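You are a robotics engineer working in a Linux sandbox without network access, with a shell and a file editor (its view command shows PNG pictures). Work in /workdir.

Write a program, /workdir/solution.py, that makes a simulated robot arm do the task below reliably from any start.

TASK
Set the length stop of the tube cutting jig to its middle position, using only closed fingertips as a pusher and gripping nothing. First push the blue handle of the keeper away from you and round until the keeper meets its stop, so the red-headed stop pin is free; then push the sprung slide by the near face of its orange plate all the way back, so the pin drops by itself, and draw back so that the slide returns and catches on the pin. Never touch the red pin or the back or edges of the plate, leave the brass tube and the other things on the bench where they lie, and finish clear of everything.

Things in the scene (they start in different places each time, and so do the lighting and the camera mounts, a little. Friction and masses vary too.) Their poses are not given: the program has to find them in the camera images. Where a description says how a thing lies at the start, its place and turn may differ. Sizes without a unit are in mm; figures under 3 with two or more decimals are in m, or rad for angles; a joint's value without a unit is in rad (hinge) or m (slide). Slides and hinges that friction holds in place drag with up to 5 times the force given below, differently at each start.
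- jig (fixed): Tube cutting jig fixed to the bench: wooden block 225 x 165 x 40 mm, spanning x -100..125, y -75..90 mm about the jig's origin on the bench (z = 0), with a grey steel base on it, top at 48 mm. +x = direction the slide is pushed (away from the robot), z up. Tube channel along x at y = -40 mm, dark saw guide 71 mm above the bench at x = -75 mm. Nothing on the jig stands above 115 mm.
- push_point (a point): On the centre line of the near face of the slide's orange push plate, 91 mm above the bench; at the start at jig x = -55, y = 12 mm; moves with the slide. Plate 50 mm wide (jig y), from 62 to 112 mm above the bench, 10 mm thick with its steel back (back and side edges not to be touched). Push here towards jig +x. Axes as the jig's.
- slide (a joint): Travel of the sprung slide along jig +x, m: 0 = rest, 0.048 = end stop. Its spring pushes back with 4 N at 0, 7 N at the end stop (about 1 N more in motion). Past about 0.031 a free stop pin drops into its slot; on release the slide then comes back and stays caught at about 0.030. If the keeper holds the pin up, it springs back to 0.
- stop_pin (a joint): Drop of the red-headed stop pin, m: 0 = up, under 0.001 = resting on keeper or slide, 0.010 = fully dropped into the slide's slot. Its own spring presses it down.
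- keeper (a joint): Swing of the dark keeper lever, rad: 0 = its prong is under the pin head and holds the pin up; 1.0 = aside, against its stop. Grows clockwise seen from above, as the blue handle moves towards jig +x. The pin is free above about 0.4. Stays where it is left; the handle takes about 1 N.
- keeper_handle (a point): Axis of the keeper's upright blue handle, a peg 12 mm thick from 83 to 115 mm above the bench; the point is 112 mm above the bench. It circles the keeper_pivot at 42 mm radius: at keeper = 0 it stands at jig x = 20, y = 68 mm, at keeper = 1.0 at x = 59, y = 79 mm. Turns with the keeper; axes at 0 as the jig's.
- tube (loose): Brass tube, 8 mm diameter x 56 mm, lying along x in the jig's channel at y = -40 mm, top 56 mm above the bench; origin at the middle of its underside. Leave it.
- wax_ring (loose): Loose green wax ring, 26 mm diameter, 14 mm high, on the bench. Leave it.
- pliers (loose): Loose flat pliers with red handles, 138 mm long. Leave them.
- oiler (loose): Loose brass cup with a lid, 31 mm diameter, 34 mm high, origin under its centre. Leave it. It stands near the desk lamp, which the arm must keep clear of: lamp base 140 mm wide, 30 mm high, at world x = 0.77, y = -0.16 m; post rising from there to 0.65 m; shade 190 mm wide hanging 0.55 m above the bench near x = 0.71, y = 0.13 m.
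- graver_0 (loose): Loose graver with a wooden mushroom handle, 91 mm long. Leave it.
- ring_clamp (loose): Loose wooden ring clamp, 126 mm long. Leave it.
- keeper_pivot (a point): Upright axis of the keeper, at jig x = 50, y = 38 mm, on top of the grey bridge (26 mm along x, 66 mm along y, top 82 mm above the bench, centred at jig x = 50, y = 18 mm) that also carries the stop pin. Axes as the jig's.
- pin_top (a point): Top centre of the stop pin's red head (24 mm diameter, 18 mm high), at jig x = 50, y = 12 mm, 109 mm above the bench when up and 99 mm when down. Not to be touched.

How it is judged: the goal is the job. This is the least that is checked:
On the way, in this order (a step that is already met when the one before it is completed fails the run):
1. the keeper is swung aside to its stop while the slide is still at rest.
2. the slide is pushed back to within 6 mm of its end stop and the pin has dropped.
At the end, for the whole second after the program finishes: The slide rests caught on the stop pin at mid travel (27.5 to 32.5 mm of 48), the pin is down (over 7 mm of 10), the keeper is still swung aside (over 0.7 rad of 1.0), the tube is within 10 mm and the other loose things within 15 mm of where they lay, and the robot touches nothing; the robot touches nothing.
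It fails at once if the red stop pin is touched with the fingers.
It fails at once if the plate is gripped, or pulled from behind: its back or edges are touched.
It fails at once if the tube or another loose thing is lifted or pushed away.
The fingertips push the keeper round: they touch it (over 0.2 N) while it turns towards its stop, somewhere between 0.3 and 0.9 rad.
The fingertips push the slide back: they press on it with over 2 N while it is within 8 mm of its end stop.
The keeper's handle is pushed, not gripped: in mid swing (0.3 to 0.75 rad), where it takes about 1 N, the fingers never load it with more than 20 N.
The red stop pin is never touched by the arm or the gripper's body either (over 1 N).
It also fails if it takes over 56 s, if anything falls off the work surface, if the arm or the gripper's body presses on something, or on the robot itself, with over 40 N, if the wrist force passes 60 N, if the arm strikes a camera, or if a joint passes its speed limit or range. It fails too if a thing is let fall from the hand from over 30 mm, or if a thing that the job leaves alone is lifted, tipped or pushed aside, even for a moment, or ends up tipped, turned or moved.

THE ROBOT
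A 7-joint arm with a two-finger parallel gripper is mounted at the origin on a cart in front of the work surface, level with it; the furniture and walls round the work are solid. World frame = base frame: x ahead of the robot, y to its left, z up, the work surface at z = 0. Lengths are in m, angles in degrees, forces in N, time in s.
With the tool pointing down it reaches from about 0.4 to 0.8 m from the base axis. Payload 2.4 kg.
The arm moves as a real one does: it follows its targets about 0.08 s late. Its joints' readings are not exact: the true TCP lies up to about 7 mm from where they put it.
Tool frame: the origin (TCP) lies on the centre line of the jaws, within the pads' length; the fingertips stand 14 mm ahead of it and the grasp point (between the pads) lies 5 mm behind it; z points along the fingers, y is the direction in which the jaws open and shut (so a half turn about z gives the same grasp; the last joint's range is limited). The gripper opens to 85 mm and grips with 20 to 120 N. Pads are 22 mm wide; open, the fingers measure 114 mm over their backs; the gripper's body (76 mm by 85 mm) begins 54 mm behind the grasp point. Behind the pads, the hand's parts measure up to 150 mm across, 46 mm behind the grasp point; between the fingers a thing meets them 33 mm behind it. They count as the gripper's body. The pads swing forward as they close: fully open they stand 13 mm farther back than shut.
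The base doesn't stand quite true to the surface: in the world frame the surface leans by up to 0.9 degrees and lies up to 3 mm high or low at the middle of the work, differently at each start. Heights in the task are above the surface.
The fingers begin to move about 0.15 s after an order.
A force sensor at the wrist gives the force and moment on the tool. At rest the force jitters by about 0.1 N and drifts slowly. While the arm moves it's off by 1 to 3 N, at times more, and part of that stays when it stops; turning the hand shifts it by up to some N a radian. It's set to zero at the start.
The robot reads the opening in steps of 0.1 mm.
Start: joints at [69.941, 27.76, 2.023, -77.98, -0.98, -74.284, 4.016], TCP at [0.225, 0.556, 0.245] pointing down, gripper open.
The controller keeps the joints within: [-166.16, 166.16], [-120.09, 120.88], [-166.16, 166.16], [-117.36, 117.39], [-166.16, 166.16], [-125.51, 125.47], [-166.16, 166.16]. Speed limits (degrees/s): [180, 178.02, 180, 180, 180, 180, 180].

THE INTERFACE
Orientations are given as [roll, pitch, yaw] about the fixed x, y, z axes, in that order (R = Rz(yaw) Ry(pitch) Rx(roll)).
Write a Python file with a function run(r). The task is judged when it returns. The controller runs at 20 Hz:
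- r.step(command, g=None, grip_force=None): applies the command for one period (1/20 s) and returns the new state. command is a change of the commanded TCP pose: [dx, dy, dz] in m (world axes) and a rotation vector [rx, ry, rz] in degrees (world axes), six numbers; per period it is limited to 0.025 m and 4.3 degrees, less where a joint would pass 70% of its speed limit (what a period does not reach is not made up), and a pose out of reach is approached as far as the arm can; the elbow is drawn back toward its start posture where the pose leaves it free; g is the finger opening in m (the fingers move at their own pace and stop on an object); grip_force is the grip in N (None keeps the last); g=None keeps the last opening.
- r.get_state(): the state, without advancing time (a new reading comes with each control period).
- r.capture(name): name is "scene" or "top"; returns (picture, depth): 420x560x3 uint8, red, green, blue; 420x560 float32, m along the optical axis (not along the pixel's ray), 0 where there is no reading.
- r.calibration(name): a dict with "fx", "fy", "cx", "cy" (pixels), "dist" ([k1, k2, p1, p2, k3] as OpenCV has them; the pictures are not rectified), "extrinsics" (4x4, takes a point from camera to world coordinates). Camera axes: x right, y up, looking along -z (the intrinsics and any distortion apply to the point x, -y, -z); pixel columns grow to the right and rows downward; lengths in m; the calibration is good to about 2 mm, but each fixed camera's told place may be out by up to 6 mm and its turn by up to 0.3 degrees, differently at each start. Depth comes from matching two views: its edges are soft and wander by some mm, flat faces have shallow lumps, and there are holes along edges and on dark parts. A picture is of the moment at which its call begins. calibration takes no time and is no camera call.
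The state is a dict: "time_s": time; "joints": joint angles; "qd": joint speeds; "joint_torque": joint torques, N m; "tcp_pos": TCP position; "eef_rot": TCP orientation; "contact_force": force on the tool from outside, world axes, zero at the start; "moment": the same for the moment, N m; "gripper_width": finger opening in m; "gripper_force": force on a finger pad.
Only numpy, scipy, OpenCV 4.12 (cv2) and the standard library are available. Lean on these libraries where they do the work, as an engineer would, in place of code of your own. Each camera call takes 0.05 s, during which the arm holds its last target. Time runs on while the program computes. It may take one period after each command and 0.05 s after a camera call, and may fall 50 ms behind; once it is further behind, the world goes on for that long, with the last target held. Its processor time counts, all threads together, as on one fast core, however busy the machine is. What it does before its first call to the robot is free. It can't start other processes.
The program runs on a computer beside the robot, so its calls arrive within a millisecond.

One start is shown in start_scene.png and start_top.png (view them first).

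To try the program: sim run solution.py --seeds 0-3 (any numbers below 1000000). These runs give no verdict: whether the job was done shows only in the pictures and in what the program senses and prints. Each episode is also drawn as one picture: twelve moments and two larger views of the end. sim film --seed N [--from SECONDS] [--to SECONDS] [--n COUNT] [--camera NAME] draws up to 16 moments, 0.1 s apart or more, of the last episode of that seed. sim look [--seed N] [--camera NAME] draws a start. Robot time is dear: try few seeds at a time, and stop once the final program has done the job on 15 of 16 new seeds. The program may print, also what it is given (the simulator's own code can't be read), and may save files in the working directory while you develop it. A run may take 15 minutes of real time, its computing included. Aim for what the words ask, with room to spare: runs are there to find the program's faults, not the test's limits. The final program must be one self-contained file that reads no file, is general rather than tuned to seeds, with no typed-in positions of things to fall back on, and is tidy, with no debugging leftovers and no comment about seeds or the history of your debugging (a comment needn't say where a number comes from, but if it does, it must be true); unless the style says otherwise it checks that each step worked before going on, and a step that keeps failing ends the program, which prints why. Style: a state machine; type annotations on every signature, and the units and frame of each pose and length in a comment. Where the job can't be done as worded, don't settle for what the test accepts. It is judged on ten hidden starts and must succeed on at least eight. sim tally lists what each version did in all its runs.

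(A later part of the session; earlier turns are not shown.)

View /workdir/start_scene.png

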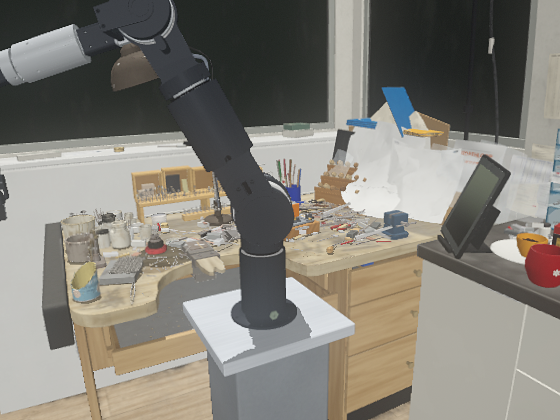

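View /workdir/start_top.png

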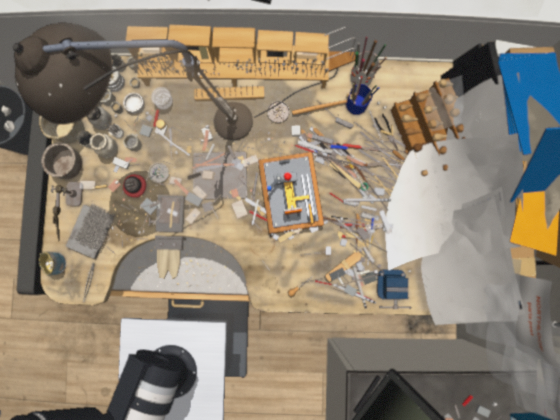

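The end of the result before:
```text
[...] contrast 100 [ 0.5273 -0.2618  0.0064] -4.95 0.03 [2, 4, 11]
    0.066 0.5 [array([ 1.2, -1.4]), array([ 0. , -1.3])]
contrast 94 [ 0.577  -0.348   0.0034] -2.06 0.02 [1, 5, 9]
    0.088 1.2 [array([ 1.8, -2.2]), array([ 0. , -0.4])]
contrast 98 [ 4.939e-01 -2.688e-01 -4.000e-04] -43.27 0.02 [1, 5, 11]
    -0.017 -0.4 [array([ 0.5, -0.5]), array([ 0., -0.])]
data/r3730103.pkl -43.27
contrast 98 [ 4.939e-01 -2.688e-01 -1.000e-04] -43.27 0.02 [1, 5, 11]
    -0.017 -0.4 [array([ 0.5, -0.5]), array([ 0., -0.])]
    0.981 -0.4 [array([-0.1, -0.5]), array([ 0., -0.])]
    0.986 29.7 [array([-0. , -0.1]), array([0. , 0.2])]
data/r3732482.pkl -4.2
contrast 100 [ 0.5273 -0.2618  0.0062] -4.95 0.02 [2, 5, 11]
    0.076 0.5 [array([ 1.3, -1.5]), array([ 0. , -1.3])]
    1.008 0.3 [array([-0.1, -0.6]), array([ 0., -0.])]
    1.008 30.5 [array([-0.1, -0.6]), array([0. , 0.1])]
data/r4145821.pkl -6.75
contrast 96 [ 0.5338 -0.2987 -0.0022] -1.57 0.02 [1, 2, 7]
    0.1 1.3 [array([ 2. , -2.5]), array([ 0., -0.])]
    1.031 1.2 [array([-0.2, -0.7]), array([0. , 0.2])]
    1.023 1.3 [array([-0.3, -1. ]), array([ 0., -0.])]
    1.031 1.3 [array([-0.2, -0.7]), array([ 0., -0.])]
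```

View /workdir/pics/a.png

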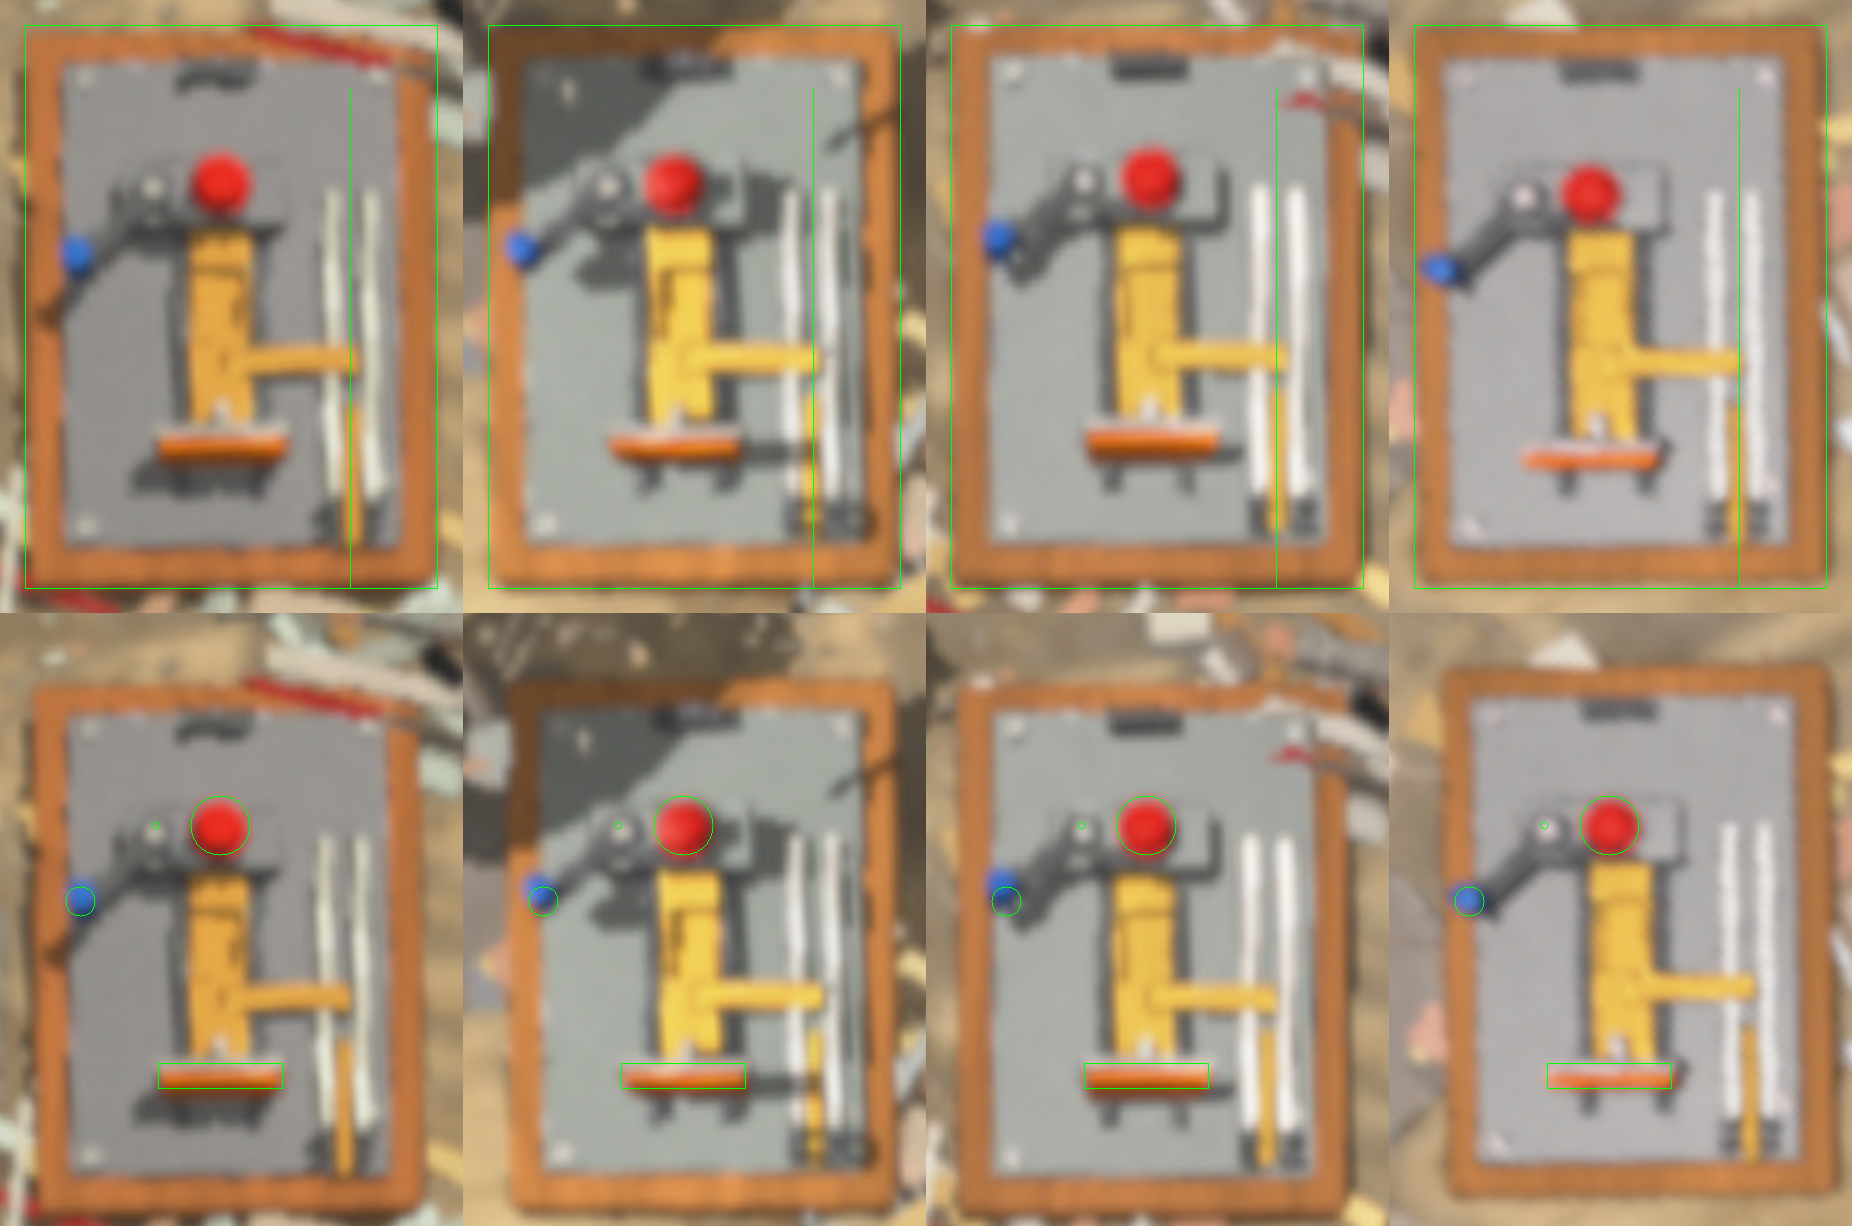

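```bash
cd /workdir; sim run solution.py --seeds 201 | grep -v drawn; sim run solution.py --seeds 300-307 | grep -v -e drawn -e printed
```

```text
seed 201: ran (27.65 s)
  peaks (forces smoothed over 0.04 s; joint_speed as a share of its limit): {'wrist_N': 18.49, 'joint_speed': 0.55}
  printed:
    seen: keeper 1.02 rad, slide 1.2 mm
    seen: keeper 1.02 rad, slide 31.1 mm
    done at 26.1 s: the slide is caught on the pin
1 run
seed 300: ran (27.4 s)
  peaks (forces smoothed over 0.04 s; joint_speed as a share of its limit): {'wrist_N': 18.69, 'joint_speed': 0.52}
    seen: keeper 0.98 rad, slide -0.0 mm
    seen: keeper 0.98 rad, slide 29.9 mm
    done at 25.8 s: the slide is caught on the pin
seed 301: ran (28.65 s)
  peaks (forces smoothed over 0.04 s; joint_speed as a share of its limit): {'wrist_N': 13.75, 'joint_speed': 0.56}
    seen: keeper 1.02 rad, slide -0.6 mm
    seen: keeper 1.02 rad, slide 29.3 mm
    done at 27.1 s: the slide is caught on the pin
seed 302: ran (27.45 s)
  peaks (forces smoothed over 0.04 s; joint_speed as a share of its limit): {'wrist_N': 18.14, 'joint_speed': 0.54}
    seen: keeper 1.01 rad, slide 0.4 mm
    seen: keeper 1.01 rad, slide 30.3 mm
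    done at 25.9 s: the slide is caught on the pin
seed 303: ran (27.5 s)
  peaks (forces smoothed over 0.04 s; joint_speed as a share of its limit): {'wrist_N': 16.51, 'joint_speed': 0.55}
    seen: keeper 1.03 rad, slide 0.3 mm
    seen: keeper 1.03 rad, slide 30.3 mm
    done at 25.9 s: the slide is caught on the pin
seed 304: ran (27.95 s)
  peaks (forces smoothed over 0.04 s; joint_speed as a share of its limit): {'wrist_N': 17.26, 'joint_speed': 0.53}
    seen: keeper 0.99 rad, slide -0.5 mm
    seen: keeper 0.99 rad, slide 29.4 mm
    done at 26.4 s: the slide is caught on the pin
seed 305: ran (27.85 s)
  peaks (forces smoothed over 0.04 s; joint_speed as a share of its limit): {'wrist_N': 17.97, 'joint_speed': 0.54}
    seen: keeper 1.00 rad, slide -0.1 mm
    seen: keeper 1.00 rad, slide 29.8 mm
    done at 26.2 s: the slide is caught on the pin
seed 306: ran (28.3 s)
  peaks (forces smoothed over 0.04 s; joint_speed as a share of its limit): {'wrist_N': 15.59, 'joint_speed': 0.57}
    seen: keeper 0.98 rad, slide -1.8 mm
    seen: keeper 0.98 rad, slide 28.4 mm
    done at 26.7 s: the slide is caught on the pin
seed 307: ran (26.95 s)
  peaks (forces smoothed over 0.04 s; joint_speed as a share of its limit): {'wrist_N': 18.88, 'joint_speed': 0.57}
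    seen: keeper 0.99 rad, slide -1.2 mm
    seen: keeper 0.99 rad, slide 28.8 mm
    done at 25.4 s: the slide is caught on the pin
8 run
```

```bash
cd /workdir; sim run solution.py --seeds 308-315 | grep -v -e printed; sim tally; cat solution.py
```

```text
seed 308: ran (29.1 s)
  peaks (forces smoothed over 0.04 s; joint_speed as a share of its limit): {'wrist_N': 20.66, 'joint_speed': 0.55}
    seen: keeper 0.98 rad, slide -1.0 mm
    seen: keeper 0.98 rad, slide 28.9 mm
    done at 27.5 s: the slide is caught on the pin
seed 309: ran (27.3 s)
  peaks (forces smoothed over 0.04 s; joint_speed as a share of its limit): {'wrist_N': 20.02, 'joint_speed': 0.55}
    seen: keeper 0.98 rad, slide 0.6 mm
    seen: keeper 0.98 rad, slide 30.7 mm
    done at 25.7 s: the slide is caught on the pin
seed 310: ran (27.75 s)
  peaks (forces smoothed over 0.04 s; joint_speed as a share of its limit): {'wrist_N': 17.47, 'joint_speed': 0.56}
    seen: keeper 1.01 rad, slide 0.3 mm
    seen: keeper 1.01 rad, slide 30.8 mm
    done at 26.1 s: the slide is caught on the pin
seed 311: ran (26.95 s)
  peaks (forces smoothed over 0.04 s; joint_speed as a share of its limit): {'wrist_N': 20.73, 'joint_speed': 0.56}
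    seen: keeper 1.00 rad, slide -0.2 mm
    seen: keeper 1.00 rad, slide 30.1 mm
    done at 25.4 s: the slide is caught on the pin
seed 312: ran (27.9 s)
  peaks (forces smoothed over 0.04 s; joint_speed as a share of its limit): {'wrist_N': 17.22, 'joint_speed': 0.54}
    seen: keeper 1.02 rad, slide 0.6 mm
    seen: keeper 1.02 rad, slide 30.5 mm
    done at 26.3 s: the slide is caught on the pin
seed 313: ran (27.8 s)
  peaks (forces smoothed over 0.04 s; joint_speed as a share of its limit): {'wrist_N': 19.73, 'joint_speed': 0.55}
    seen: keeper 1.00 rad, slide 1.0 mm
    seen: keeper 1.00 rad, slide 30.7 mm
    done at 26.2 s: the slide is caught on the pin
seed 314: ran (28.3 s)
  peaks (forces smoothed over 0.04 s; joint_speed as a share of its limit): {'wrist_N': 20.21, 'joint_speed': 0.56}
    seen: keeper 1.01 rad, slide -0.5 mm
    seen: keeper 1.01 rad, slide 29.9 mm
    done at 26.7 s: the slide is caught on the pin
seed 315: ran (28.4 s)
  peaks (forces smoothed over 0.04 s; joint_speed as a share of its limit): {'wrist_N': 15.2, 'joint_speed': 0.54}
    seen: keeper 1.03 rad, slide 0.2 mm
    seen: keeper 1.02 rad, slide 30.0 mm
    done at 26.8 s: the slide is caught on the pin
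seed 308 drawn, picture: /workdir/pics/film_41_308.png
seed 309 drawn, picture: /workdir/pics/film_41_309.png
seed 310 drawn, picture: /workdir/pics/film_41_310.png
seed 311 drawn, picture: /workdir/pics/film_41_311.png
seed 312 drawn, picture: /workdir/pics/film_41_312.png
seed 313 drawn, picture: /workdir/pics/film_41_313.png
seed 314 drawn, picture: /workdir/pics/film_41_314.png
seed 315 drawn, picture: /workdir/pics/film_41_315.png
8 run
version 1, cap.py: 4 runs, on seeds 0-3; peak wrist force 0 N, highest fall 0 mm, largest shift of a thing to be left alone 0 mm
version 2, exp1.py: 1 runs, on seeds 2; peak wrist force 1 N, highest fall 0 mm, largest shift of a thing to be left alone 0 mm
version 3, exp2.py: 2 runs, on seeds 0-1; peak wrist force 1 N, highest fall 0 mm, largest shift of a thing to be left alone 0 mm
version 4, dev.py: 3 runs, on seeds 2-3,201; peak wrist force 22 N, highest fall 0 mm, largest shift of a thing to be left alone 0 mm
version 5, solution.py: 6 runs, on seeds 100-105; peak wrist force 20 N, highest fall 0 mm, largest shift of a thing to be left alone 0 mm
version 6, solution.py: 8 runs, on seeds 200-207; peak wrist force 20 N, highest fall 0 mm, largest shift of a thing to be left alone 0 mm
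version 7, solution.py as it stands: 17 runs, on seeds 201,300-315; peak wrist force 21 N, highest fall 0 mm, largest shift of a thing to be left alone 0 mm
"""Set the length stop of the tube cutting jig to its middle position.

The top camera finds the jig and then sights the closed fingertips above it, which
cancels most of the camera's and the arm's position errors. The fingertips push the
keeper and then the slide until the wrist feels the stop; the camera checks each push.

Lengths are in m, angles in rad, forces in N and times in s. Frames:
  world  the robot's base frame, as the arm's joint readings give it
  seen   the world frame as the top camera gives it, some mm off the above
  jig    origin on the bench, +x along the slide's travel, z up
  tool   origin at the TCP, z along the fingers, y along the jaws' travel
"""
from __future__ import annotations

import itertools
from dataclasses import dataclass
from enum import Enum, auto
from typing import Any, Callable

import cv2
import numpy as np
from scipy.spatial.transform import Rotation

Array = np.ndarray
HsvRange = tuple[tuple[int, int, int], tuple[int, int, int]]

# The jig (m, jig frame, unless noted).
PIN_CENTRE = np.array([0.050, 0.012, 0.100])      # middle of the red head, pin up
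PLATE_CENTRE = np.array([-0.051, 0.012, 0.090])   # middle of the orange plate, slide at rest
PUSH_POINT = np.array([-0.055, 0.012, 0.091])     # on the plate's near face, slide at rest
KEEPER_PIVOT = np.array([0.050, 0.038, 0.100])    # on the pivot's axis, half way up the handle
HANDLE_ORBIT = 0.0424                             # from the pivot's axis to the handle's
HANDLE_RADIUS = 0.006
HANDLE_TOP = 0.112                                # height at which the camera sees its blue
HANDLE_BEARING = np.radians(135.0)                # rad, of the handle from the pivot, keeper at 0
BASE_TOP = 0.048
BASE_OUTLINE = (-0.086, 0.111, -0.061, 0.076)     # x and y ranges of the steel base on the wood
BASE_EDGE_HEIGHT = 0.044
PLATE_WIDTH = 0.050
BARE_BASE = ((-0.075, -0.005, 0.045, 0.068),      # x and y ranges of bare steel base
             (0.072, 0.098, -0.010, 0.055))
KEEPER_STOP = 1.0                                 # rad
KEEPER_ASIDE = 0.9                                # rad, least swing seen that counts as the stop
SLIDE_STOP = 0.048
SLIDE_CAUGHT = 0.030
SLIDE_TOLERANCE = 0.005                           # on the travel as the camera sees it

# Finding its coloured parts (OpenCV HSV; a hue range may wrap round through 0).
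RED: HsvRange = ((172, 110, 50), (5, 255, 255))
BLUE: HsvRange = ((92, 80, 40), (122, 255, 255))
ORANGE: HsvRange = ((7, 110, 50), (33, 255, 255))  # glare turns it yellow
PART_HEIGHTS = (0.082, 0.135)                     # m, seen z of the parts' tops
FIT_TOLERANCE = 0.006                             # m, from a part to where the jig should have it
LAYOUT_TOLERANCE = 0.015                          # m, the same for the first, rough fit
MIN_CONTRAST = 25.0                               # HSV saturation, wood less steel along the outline
FRAMES = 6                                        # camera frames averaged in one view

# The closed hand (m, tool frame).
PUSHER = np.array([0.011, 0.0, 0.014])            # middle of the fingertips' leading edge
PAD_ROOT = np.array([0.011, 0.0, -0.0235])        # where the light pads end in the black fingers
PAD_THICKNESS = 0.0075
SIGHT_GRID = 0.0005                               # cell size of the picture of the pads
SIGHT_RANGE = 0.030                               # how far the pads are searched for
MIN_MATCH = 0.75                                  # least correlation with the pads' pattern

# Moving.
PERIOD = 0.05                                     # s
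TRANSIT_RADIUS = 0.48                             # m from the base axis, short of the lamp's shade
TRANSIT_HEIGHT = 0.23                             # m, world z of the pusher
PARK_TURN = np.radians(32.0)                      # rad left of the jig, out of the camera's way
HOVER_HEIGHT = 0.165                              # m, jig z of the pusher when passing over the jig
STANDOFF = 0.014                                  # m, gap to a part before and after its push
SIGHT_TILT = np.radians(50.0)                     # rad from the vertical; shows the pads to the camera
KEEPER_TILT = np.radians(12.0)                    # rad; tips lead, wrist leans away from the lamp
SLIDE_TILT = np.radians(5.0)                      # rad; tips lead, off the plate's top edge
FREE_SPEED = 0.30                                 # m/s, mean
NEAR_SPEED = 0.06                                 # m/s, mean, down to and up from the jig
TURN_SPEED = np.radians(32.0)                     # rad/s, mean
PUSH_SPEED = 0.022                                # m/s
CREEP_SPEED = 0.006                               # m/s, over the last stretch before a stop
CREEP_RANGE = 0.007                               # m, before the expected stop
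OVERTRAVEL = 0.012                                # m, past the expected stop
BUMP_FORCE = 10.0                                 # N, on a move that should touch nothing
BLOCKED_FORCE = 15.0                              # N, more than either part takes to move
STOP_RISE = 5.0                                   # N over the moving force that marks a stop

MAX_TRIES = 3                                     # for each step
LATEST_PUSH = 40.0                                # s; a push begun later would not end in time


class StepFailed(Exception):
    """A step did not have the effect it should."""


@dataclass(frozen=True)
class Pose:
    """A pose of the hand."""
    point: Array        # m, world: where PUSHER is
    turn: Rotation      # tool to world

    def tcp(self) -> Array:
        """The TCP's position (m, world)."""
        return self.point - self.turn.apply(PUSHER)


@dataclass(frozen=True)
class Jig:
    """Where the jig stands."""
    origin: Array       # m, seen
    yaw: float          # rad, of jig +x about seen z

    def to_seen(self, point: Array) -> Array:
        """Jig frame to seen frame (m)."""
        return Rotation.from_euler("z", self.yaw).apply(point) + self.origin

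    def to_jig(self, point: Array) -> Array:
        """Seen frame to jig frame (m)."""
        return Rotation.from_euler("z", -self.yaw).apply(point - self.origin)


@dataclass(frozen=True)
class View:
    """An averaged picture from the top camera."""
    rgb: Array          # rows x columns x 3, uint8
    points: Array       # rows x columns x 3, m, seen; NaN without a depth reading


def heading(angle: float) -> Array:
    """The level unit vector at this angle (rad) from +x."""
    return np.array([np.cos(angle), np.sin(angle), 0.0])


def hand_turn(yaw: float, tilt: float) -> Rotation:
    """Fingers down, leading edge facing yaw (rad, world), tips swung forward by tilt (rad)."""
    return Rotation.from_euler("xyz", [np.pi, -tilt, yaw])


def handle_centre(swing: float) -> Array:
    """The middle of the keeper's handle (m, jig) at this swing (rad)."""
    return KEEPER_PIVOT + HANDLE_ORBIT * heading(HANDLE_BEARING - swing)


def swing_at(handle: Array) -> float:
    """The keeper's swing (rad) with its handle at this point (m, jig)."""
    x, y, _ = handle - KEEPER_PIVOT
    return float(HANDLE_BEARING - np.arctan2(y, x))


class Camera:
    """The top camera."""

    def __init__(self, robot: Any) -> None:
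        self.robot = robot
        cal = robot.calibration("top")
        self.matrix = np.array([[cal["fx"], 0, cal["cx"]], [0, cal["fy"], cal["cy"]], [0, 0, 1.0]])
        self.distortion = np.asarray(cal["dist"], float)
        extrinsics = np.asarray(cal["extrinsics"], float)
        self.position = extrinsics[:3, 3]                   # m, seen
        self.axes = extrinsics[:3, :3] * [1, -1, -1]        # OpenCV's camera axes to seen
        rows, columns = np.indices(robot.capture("top")[1].shape)
        self.pixel_rays = self.rays(np.dstack([columns, rows])).reshape(*rows.shape, 3)

    def rays(self, pixels: Array) -> Array:
        """Directions (seen) through (column, row) pixels, per unit of depth."""
        flat = cv2.undistortPoints(pixels.reshape(-1, 1, 2).astype(float),
                                   self.matrix, self.distortion).reshape(-1, 2)
        return np.column_stack([flat, np.ones(len(flat))]) @ self.axes.T

    def project(self, points: Array) -> Array:
        """The (column, row) pixels of points (m, seen)."""
        local = (points.reshape(-1, 3) - self.position) @ self.axes
        return cv2.projectPoints(local, np.zeros(3), np.zeros(3),
                                 self.matrix, self.distortion)[0].reshape(-1, 2)

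    def at_height(self, pixel: Array, height: float) -> Array:
        """The point (m, seen) on a pixel's ray at this height (m, seen)."""
        ray = self.rays(pixel)[0]
        return self.position + ray * (height - self.position[2]) / ray[2]

    def view(self) -> View:
        """Average several frames; nothing may move meanwhile."""
        pictures, depths = map(np.array, zip(*(self.robot.capture("top") for _ in range(FRAMES))))
        readings = (depths > 0).sum(axis=0)
        depth = np.where(readings > 0, depths.sum(axis=0) / np.maximum(readings, 1), np.nan)
        return View(pictures.mean(axis=0).round().astype(np.uint8),
                    self.position + self.pixel_rays * depth[..., None])


def raised_patches(view: View, colour: HsvRange) -> list[Array]:
    """Centre pixels of the small patches of this colour that stand as high as the jig's parts."""
    hsv = cv2.cvtColor(view.rgb, cv2.COLOR_RGB2HSV)
    low, high = colour
    mask = ((hsv[..., 0].astype(int) - low[0]) % 180 <= (high[0] - low[0]) % 180) \
        & (hsv[..., 1] >= low[1]) & (hsv[..., 2] >= low[2])
    raised = cv2.dilate((view.points[..., 2] > PART_HEIGHTS[0]).astype(np.uint8), np.ones((3, 3)))
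    count, labels, stats, centres = cv2.connectedComponentsWithStats(raised & mask)
    patches = []
    for label in range(1, count):
        left, top, width, height, area = stats[label]
        if not 5 <= area <= 250:
            continue
        box = np.s_[top:top + height, left:left + width]
        heights = view.points[box][labels[box] == label, 2]
        heights = heights[np.isfinite(heights)]
        if len(heights) and PART_HEIGHTS[0] < np.percentile(heights, 75) < PART_HEIGHTS[1]:
            patches.append(centres[label])
    return patches


def jig_about_pin(pin: Array, yaw: float) -> Jig:
    """The jig with the middle of its pin's head here (m, seen) and this yaw (rad)."""
    return Jig(pin - Rotation.from_euler("z", yaw).apply(PIN_CENTRE), yaw)


def rough_fit(camera: Camera, pixels: tuple[Array, ...]) -> tuple[float, Jig]:
    """The misfit (m) and the jig, at rest on z = 0, for these pixels of pin, handle and plate."""
    heights = (PIN_CENTRE[2], HANDLE_TOP, PLATE_CENTRE[2])
    pin, handle, plate = (camera.at_height(p, h) for p, h in zip(pixels, heights))
    jig = jig_about_pin(pin, float(np.arctan2(pin[1] - plate[1], pin[0] - plate[0])))
    swing = np.clip(swing_at(jig.to_jig(handle)), -0.1, KEEPER_STOP)
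    misfits = jig.to_jig(np.array([plate, handle])) - [PLATE_CENTRE, handle_centre(swing)]
    return float(np.linalg.norm(misfits[:, :2], axis=1).max()), jig


def bench_height(view: View, jig: Jig) -> float:
    """The bench's height (m, seen) under the jig, from the bare parts of its steel base."""
    x, y, z = jig.to_jig(view.points.reshape(-1, 3)).T
    bare = np.any([(x0 < x) & (x < x1) & (y0 < y) & (y < y1) for x0, x1, y0, y1 in BARE_BASE], axis=0)
    bare &= np.abs(z - BASE_TOP) < 0.025
< truncated lines 286-316 >
... find_jig(camera: Camera) -> Jig:
    """Find the jig, at rest: roughly by its red, blue and orange parts, then by its outline."""
    view = camera.view()
    triples = list(itertools.product(*(raised_patches(view, c) for c in (RED, BLUE, ORANGE))))
    if not triples:
        raise StepFailed("the jig's pin, handle and plate are not all in view")
    pixels = min(triples, key=lambda triple: rough_fit(camera, triple)[0])
    misfit, rough = rough_fit(camera, pixels)
    if misfit > LAYOUT_TOLERANCE:
        raise StepFailed(f"the best match to the jig is {misfit * 1000:.0f} mm off")
    pin = camera.at_height(pixels[0], bench_height(view, rough) + PIN_CENTRE[2])
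    return align_outline(camera, view, pin, rough.yaw)


def read_jig(camera: Camera, jig: Jig) -> tuple[float, float]:
    """The keeper's swing (rad) and the slide's travel (m) as the camera sees them."""
    view = camera.view()

    def parts(colour: HsvRange, height: float) -> list[Array]:
        """Patches of this colour (m, jig), taken to lie at this height (m, jig)."""
        return [jig.to_jig(camera.at_height(pixel, jig.origin[2] + height))
                for pixel in raised_patches(view, colour)]

    swings = [swing_at(p) for p in parts(BLUE, HANDLE_TOP)
              if np.linalg.norm((p - handle_centre(swing_at(p)))[:2]) < FIT_TOLERANCE]
    shifts = [p - PLATE_CENTRE for p in parts(ORANGE, PLATE_CENTRE[2])]
    travels = [x for x, y, _ in shifts
               if abs(y) < PLATE_WIDTH / 2 and -SLIDE_TOLERANCE < x < SLIDE_STOP + SLIDE_TOLERANCE]
    if len(swings) != 1 or not travels:
        raise StepFailed("the keeper's handle and the plate cannot be made out")
    return float(swings[0]), float(min(travels))     # the brass slide lies behind the plate


def pad_pattern(y: Array, z: Array) -> Array:
    """Brightness of the pads' sides, with the camera's blur, on a grid about PAD_ROOT (m, tool)."""
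    pads = (np.abs(y) > 0.001) & (np.abs(y) < PAD_THICKNESS) & (z > 0)
    return cv2.GaussianBlur(pads.astype(np.float32), (0, 0), 0.002 / SIGHT_GRID)


def sight_pads(camera: Camera, hand: Pose) -> Array:
    """Where the camera sees the pads, less where the arm says they are (m, seen minus world)."""
    view = camera.view()
    root = hand.tcp() + hand.turn.apply(PAD_ROOT)                       # m, world
    axes = hand.turn.as_matrix()

    def grid(half_y: float, half_z: float) -> tuple[Array, Array]:
        """y and z (m, tool axes) of a grid centred on PAD_ROOT."""
        ny, nz = round(half_y / SIGHT_GRID), round(half_z / SIGHT_GRID)
        return tuple(np.meshgrid(np.arange(-ny, ny + 1) * SIGHT_GRID,
                                 np.arange(-nz, nz + 1) * SIGHT_GRID))

    # Redraw the picture on the plane of the pads' sides, blanking what lies below the hand.
    half_y, half_z = 0.012, 0.018
    y, z = grid(half_y + SIGHT_RANGE, half_z + SIGHT_RANGE)
    plane = root + y[..., None] * axes[:, 1] + z[..., None] * axes[:, 2]
    pixels = camera.project(plane).reshape(*y.shape, 2).astype(np.float32)
    relief = ((view.points - root) @ axes[:, 0]).astype(np.float32)     # m above that plane
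    grey = cv2.cvtColor(view.rgb, cv2.COLOR_RGB2GRAY).astype(np.float32)
    grey[relief < -SIGHT_RANGE] = 0.0
    scores = cv2.matchTemplate(cv2.remap(grey, pixels, None, cv2.INTER_CUBIC),
                               pad_pattern(*grid(half_y, half_z)), cv2.TM_CCOEFF_NORMED)
    relief = cv2.remap(relief, pixels, None, cv2.INTER_NEAREST)
    on_hand = np.abs(relief[(np.abs(y) < SIGHT_RANGE + SIGHT_GRID / 2)
                            & (np.abs(z) < SIGHT_RANGE + SIGHT_GRID / 2)]) < SIGHT_RANGE
    _, score, _, (column, row) = cv2.minMaxLoc(scores * on_hand.reshape(scores.shape))
    if score < MIN_MATCH:
        raise StepFailed(f"the pads are not recognised (match {score:.2f})")

    # The match gives the ray to the pads' root; their depth gives the place along it.
    dy, dz = np.array([column, row]) * SIGHT_GRID - SIGHT_RANGE
    on_pads = (np.abs(y - dy) < 0.005) & (z - dz > 0.002) & (z - dz < 0.022)
    heights = relief[on_pads]
    if np.isfinite(heights).mean() < 0.5:
        raise StepFailed("the pads give no depth reading")
    ray = root + dy * axes[:, 1] + dz * axes[:, 2] - camera.position
    return camera.position + ray * (1 + np.nanmedian(heights) / (ray @ axes[:, 0])) - root


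class Arm:
    """Moves the hand, always closed."""

    def __init__(self, robot: Any) -> None:
        self.robot = robot
        self.state = robot.get_state()
        self.target = self.pose()

    def pose(self) -> Pose:
        """The hand's measured pose."""
        turn = Rotation.from_euler("xyz", self.state["eef_rot"], degrees=True)
        return Pose(self.state["tcp_pos"] + turn.apply(PUSHER), turn)

    def force(self) -> Array:
        """The force on the hand (N, world)."""
        return np.asarray(self.state["contact_force"], float)

    def step(self, target: Pose) -> None:
        """Command a pose, near the last one, for one period."""
        rotation = (target.turn * self.target.turn.inv()).as_rotvec(degrees=True)
        self.state = self.robot.step(np.r_[target.tcp() - self.target.tcp(), rotation], g=0.0)
        self.target = target

    def hold(self, duration: float) -> None:
        """Keep the last target for this long (s)."""
        for _ in range(round(duration / PERIOD)):
            self.step(self.target)

    def move(self, goal: Pose, speed: float = FREE_SPEED, guarded: bool = True) -> None:
        """Move straight to a pose at a mean speed (m/s); a guarded move backs out of a bump."""
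        start, rest = self.target, self.force()
        rotation = (goal.turn * start.turn.inv()).as_rotvec()
        duration = max(np.linalg.norm(goal.point - start.point) / speed,
                       np.linalg.norm(rotation) / TURN_SPEED, 0.3)
        for share in np.linspace(0, 1, int(duration / PERIOD) + 2)[1:]:
            eased = share * share * (3 - 2 * share)
            self.step(Pose(start.point + eased * (goal.point - start.point),
                           Rotation.from_rotvec(eased * rotation) * start.turn))
            if guarded and np.linalg.norm(self.force() - rest) > BUMP_FORCE:
                self.move(start, speed, guarded=False)
                raise StepFailed("the hand bumped into something")

    def arrive(self, goal: Pose, speed: float = FREE_SPEED) -> None:
        """Move to a pose in free space, come to rest and check that the hand is there."""
        for _ in range(2):
            self.move(goal, speed)
            self.hold(0.25)
            reached = self.pose()
            if np.linalg.norm(reached.point - goal.point) < 0.002:
                return
            self.target = reached
        raise StepFailed("the arm cannot reach the pose it needs")

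    def rise(self, height: float) -> None:
        """Lift the pusher straight up to at least this height (m, world)."""
        lift = height - self.target.point[2]
        if lift > 0.001:
            self.move(Pose(self.target.point + [0, 0, lift], self.target.turn),
                      2 * NEAR_SPEED, guarded=False)

    def push(self, path: Callable[[float], Pose], start: float, stop: float) -> float | None:
        """Push along a path, given as poses by distance (m), from start to a stop near stop.

        Returns the distance (m) at which the force rose, or None if it never did. The
        creep is judged against the force just before it, which takes out the part's
        own resistance and the sensor's drift.
        """
        rest = self.force()
        distance, limit, moving = start, BLOCKED_FORCE, []
        while distance < stop + OVERTRAVEL:
            creeping = distance > stop - CREEP_RANGE
            if creeping:
                limit = min(BLOCKED_FORCE, float(np.median(moving[-6:])) + STOP_RISE)
            distance += PERIOD * (CREEP_SPEED if creeping else PUSH_SPEED)
            self.step(path(distance))
            load = float(np.linalg.norm((self.force() - rest)[:2]))
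            if load > limit:
                return distance
            if not creeping:
                moving.append(load)
        return None


class State(Enum):
    FIND_JIG = auto()
    SIGHT_FINGERS = auto()
    SWING_KEEPER = auto()
    CHECK_KEEPER = auto()
    PUSH_SLIDE = auto()
    CHECK_SLIDE = auto()
    DONE = auto()


class Job:
    """The state machine. Each state's method returns the next state or raises StepFailed."""

    def __init__(self, robot: Any) -> None:
        self.camera = Camera(robot)
        self.arm = Arm(robot)
        self.jig: Jig | None = None
        self.offset = np.zeros(3)       # m, seen minus world, at the jig
        self.swing = 0.0                # rad, the keeper as last seen
        self.travel = 0.0               # m, the slide as last seen
        self.stop_felt = False          # whether the last push ended on the part's stop

    def pose_at(self, point: Array, yaw: float, tilt: float) -> Pose:
        """The pusher at a point (m, jig), facing yaw (rad, jig), with a tilt (rad)."""
        return Pose(self.jig.to_seen(point) - self.offset, hand_turn(self.jig.yaw + yaw, tilt))

    def hover_z(self) -> float:
        """The height (m, world) at which the pusher passes over the jig."""
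        return float(self.jig.origin[2] - self.offset[2] + HOVER_HEIGHT)

    def jig_bearing(self) -> float:
        """The direction (rad, world) from the robot's base to the jig."""
        return float(np.arctan2(self.jig.origin[1], self.jig.origin[0]))

    def park_pose(self) -> Pose:
        """A pose clear of everything, from which the arm does not hide the jig."""
        bearing = self.jig_bearing() + PARK_TURN
        return Pose(TRANSIT_RADIUS * heading(bearing) + [0, 0, TRANSIT_HEIGHT], hand_turn(bearing, 0.0))

    def keeper_path(self, distance: float) -> Pose:
        """The pusher square behind the handle when that has gone this far (m) round its arc."""
        swing = distance / HANDLE_ORBIT
        tangent = HANDLE_BEARING - swing - np.pi / 2
        return self.pose_at(handle_centre(swing) - HANDLE_RADIUS * heading(tangent), tangent, KEEPER_TILT)

    def slide_path(self, distance: float) -> Pose:
        """The pusher on the plate when the slide has travelled this far (m)."""
        return self.pose_at(PUSH_POINT + [distance, 0, 0], 0.0, SLIDE_TILT)

    def stroke(self, path: Callable[[float], Pose], start: float, stop: float, release: float) -> None:
        """Come down behind a part at start, push it to its stop, draw back past release and rise.

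        All three are distances (m) along the path.
        """
        if self.arm.state["time_s"] > LATEST_PUSH:
            raise StepFailed("no time is left for a push")
        behind = path(start - STANDOFF)
        self.stop_felt = False
        try:
            self.arm.move(Pose(np.r_[behind.point[:2], self.hover_z()], behind.turn))
            self.arm.arrive(behind, NEAR_SPEED)
            end = self.arm.push(path, start - STANDOFF, stop)
            self.stop_felt = end is not None and end > stop - CREEP_RANGE
            back = min(release, stop if end is None else end) - STANDOFF
            self.arm.move(path(back), PUSH_SPEED, guarded=False)
        finally:
            self.arm.rise(self.hover_z())

    def inspect(self) -> None:
        """Park the hand and read the keeper and the slide."""
        self.arm.arrive(self.park_pose())
        self.swing, self.travel = read_jig(self.camera, self.jig)
        print(f"seen: keeper {self.swing:.2f} rad, slide {self.travel * 1000:.1f} mm")

    def locate_jig(self) -> State:
        """Find the jig and how its parts stand, then bring the hand round beside it."""
        self.jig = find_jig(self.camera)
        self.swing, self.travel = read_jig(self.camera, self.jig)
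        self.arm.move(self.park_pose())
        return State.SIGHT_FINGERS

    def sight_fingers(self) -> State:
        """Show the pads to the camera above the jig, tilted sideways to keep the elbow free."""
        yaw = self.jig_bearing() + np.pi / 2 - self.jig.yaw
        offsets = []
        for x in (0.0, 0.025):          # m, jig
            self.arm.arrive(self.pose_at(np.array([x, 0.04, HOVER_HEIGHT + 0.015]), yaw, SIGHT_TILT))
            offsets.append(sight_pads(self.camera, self.arm.pose()))
        if np.linalg.norm(offsets[0] - offsets[1]) > FIT_TOLERANCE:
            raise StepFailed("two sightings of the pads disagree")
        if self.arm.state["gripper_width"] > 0.002:
            raise StepFailed("the fingers have not closed")
        self.offset = np.mean(offsets, axis=0)
        return State.SWING_KEEPER

    def swing_keeper(self) -> State:
        """Push the handle round its arc to the keeper's stop."""
        stop = KEEPER_STOP * HANDLE_ORBIT
        self.stroke(self.keeper_path, min(self.swing * HANDLE_ORBIT, stop), stop, stop)
        return State.CHECK_KEEPER

    def check_keeper(self) -> State:
        """The stop must have been felt, and the handle must be seen there."""
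        self.inspect()
        if self.stop_felt and self.swing > KEEPER_ASIDE:
            return State.PUSH_SLIDE
        print("the keeper has not met its stop")
        return State.SWING_KEEPER

    def push_slide(self) -> State:
        """Push the plate to the end stop and let it follow the fingertips back onto the pin."""
        self.stroke(self.slide_path, self.travel, SLIDE_STOP, SLIDE_CAUGHT)
        return State.CHECK_SLIDE

    def check_slide(self) -> State:
        """Only the dropped pin can hold the sprung slide at mid travel."""
        self.inspect()
        if self.swing < KEEPER_ASIDE:
            print("the keeper has come off its stop")
            return State.SWING_KEEPER
        if self.stop_felt and abs(self.travel - SLIDE_CAUGHT) < SLIDE_TOLERANCE:
            return State.DONE
        print("the slide has not met its end stop and caught on the pin")
        return State.PUSH_SLIDE

    def run(self) -> None:
        """Run the states until the job is done or one of them has used up its tries."""
        steps = {State.FIND_JIG: self.locate_jig, State.SIGHT_FINGERS: self.sight_fingers,
                 State.SWING_KEEPER: self.swing_keeper, State.CHECK_KEEPER: self.check_keeper,
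                 State.PUSH_SLIDE: self.push_slide, State.CHECK_SLIDE: self.check_slide}
        tries = dict.fromkeys(steps, 0)
        state = State.FIND_JIG
        while state is not State.DONE:
            tries[state] += 1
            if tries[state] > MAX_TRIES:
                print(f"giving up: {state.name} did not work in {MAX_TRIES} tries")
                return
            try:
                state = steps[state]()
            except StepFailed as failure:
                print(f"{state.name} failed: {failure}")
        print(f"done at {self.arm.state['time_s']:.1f} s: the slide is caught on the pin")


def run(r: Any) -> None:
    """Entry point; r is the robot."""
    Job(r).run()
```

View /workdir/pics/film_41_308.png

```bash
cd /workdir; rm -rf data __pycache__ cap.py exp1.py exp2.py dev.py lg.py off.py off2.py ov.py ov2.py v.py v2.py v3.py v4.py; ls
```

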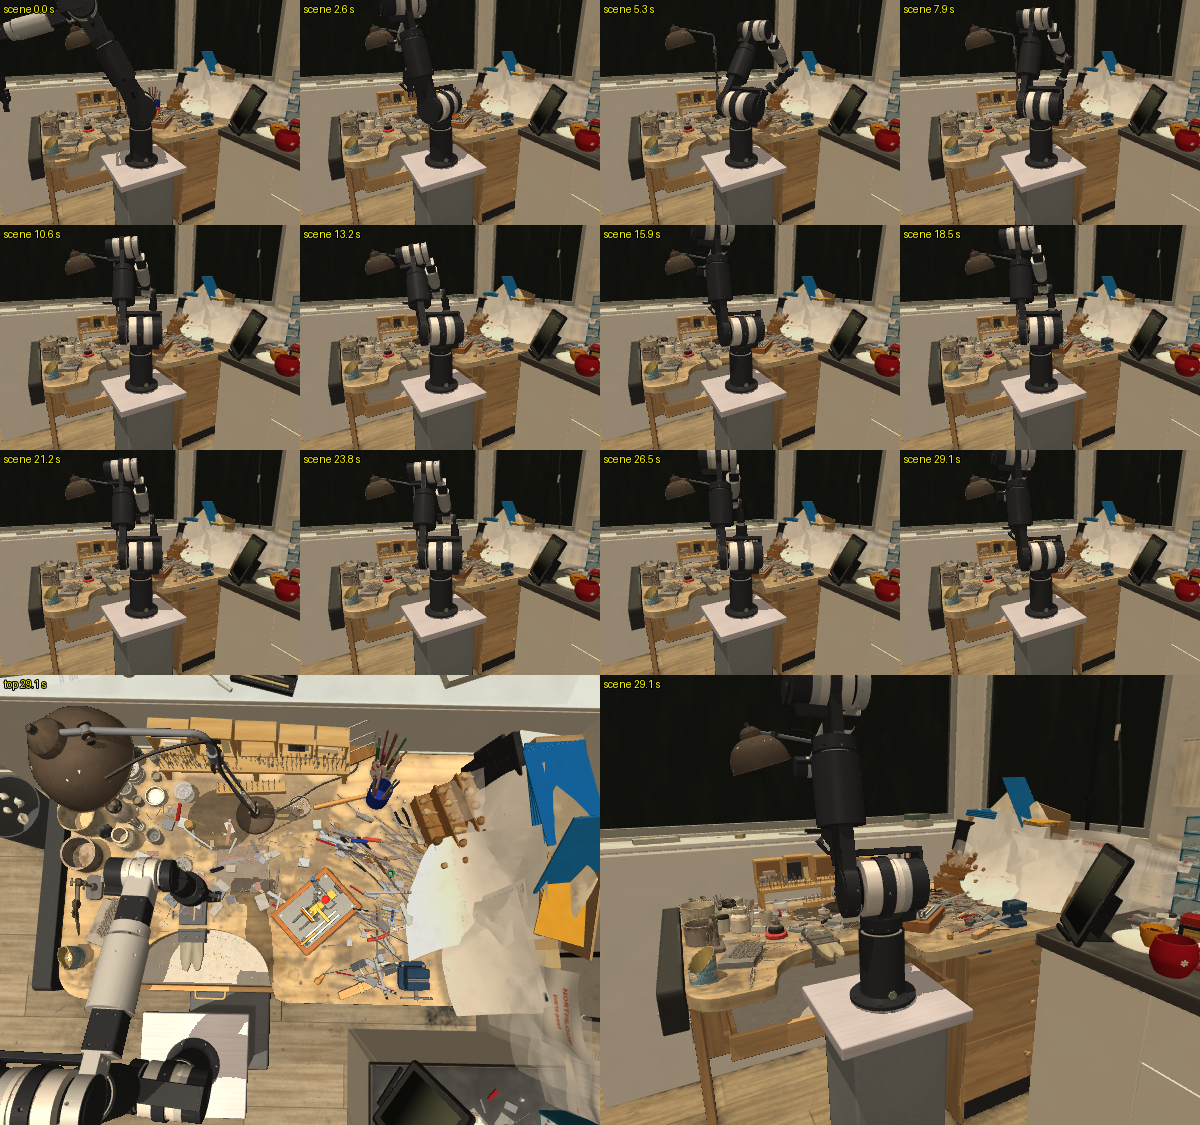

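```text
pics
solution.py
start_scene.png
start_top.png
```

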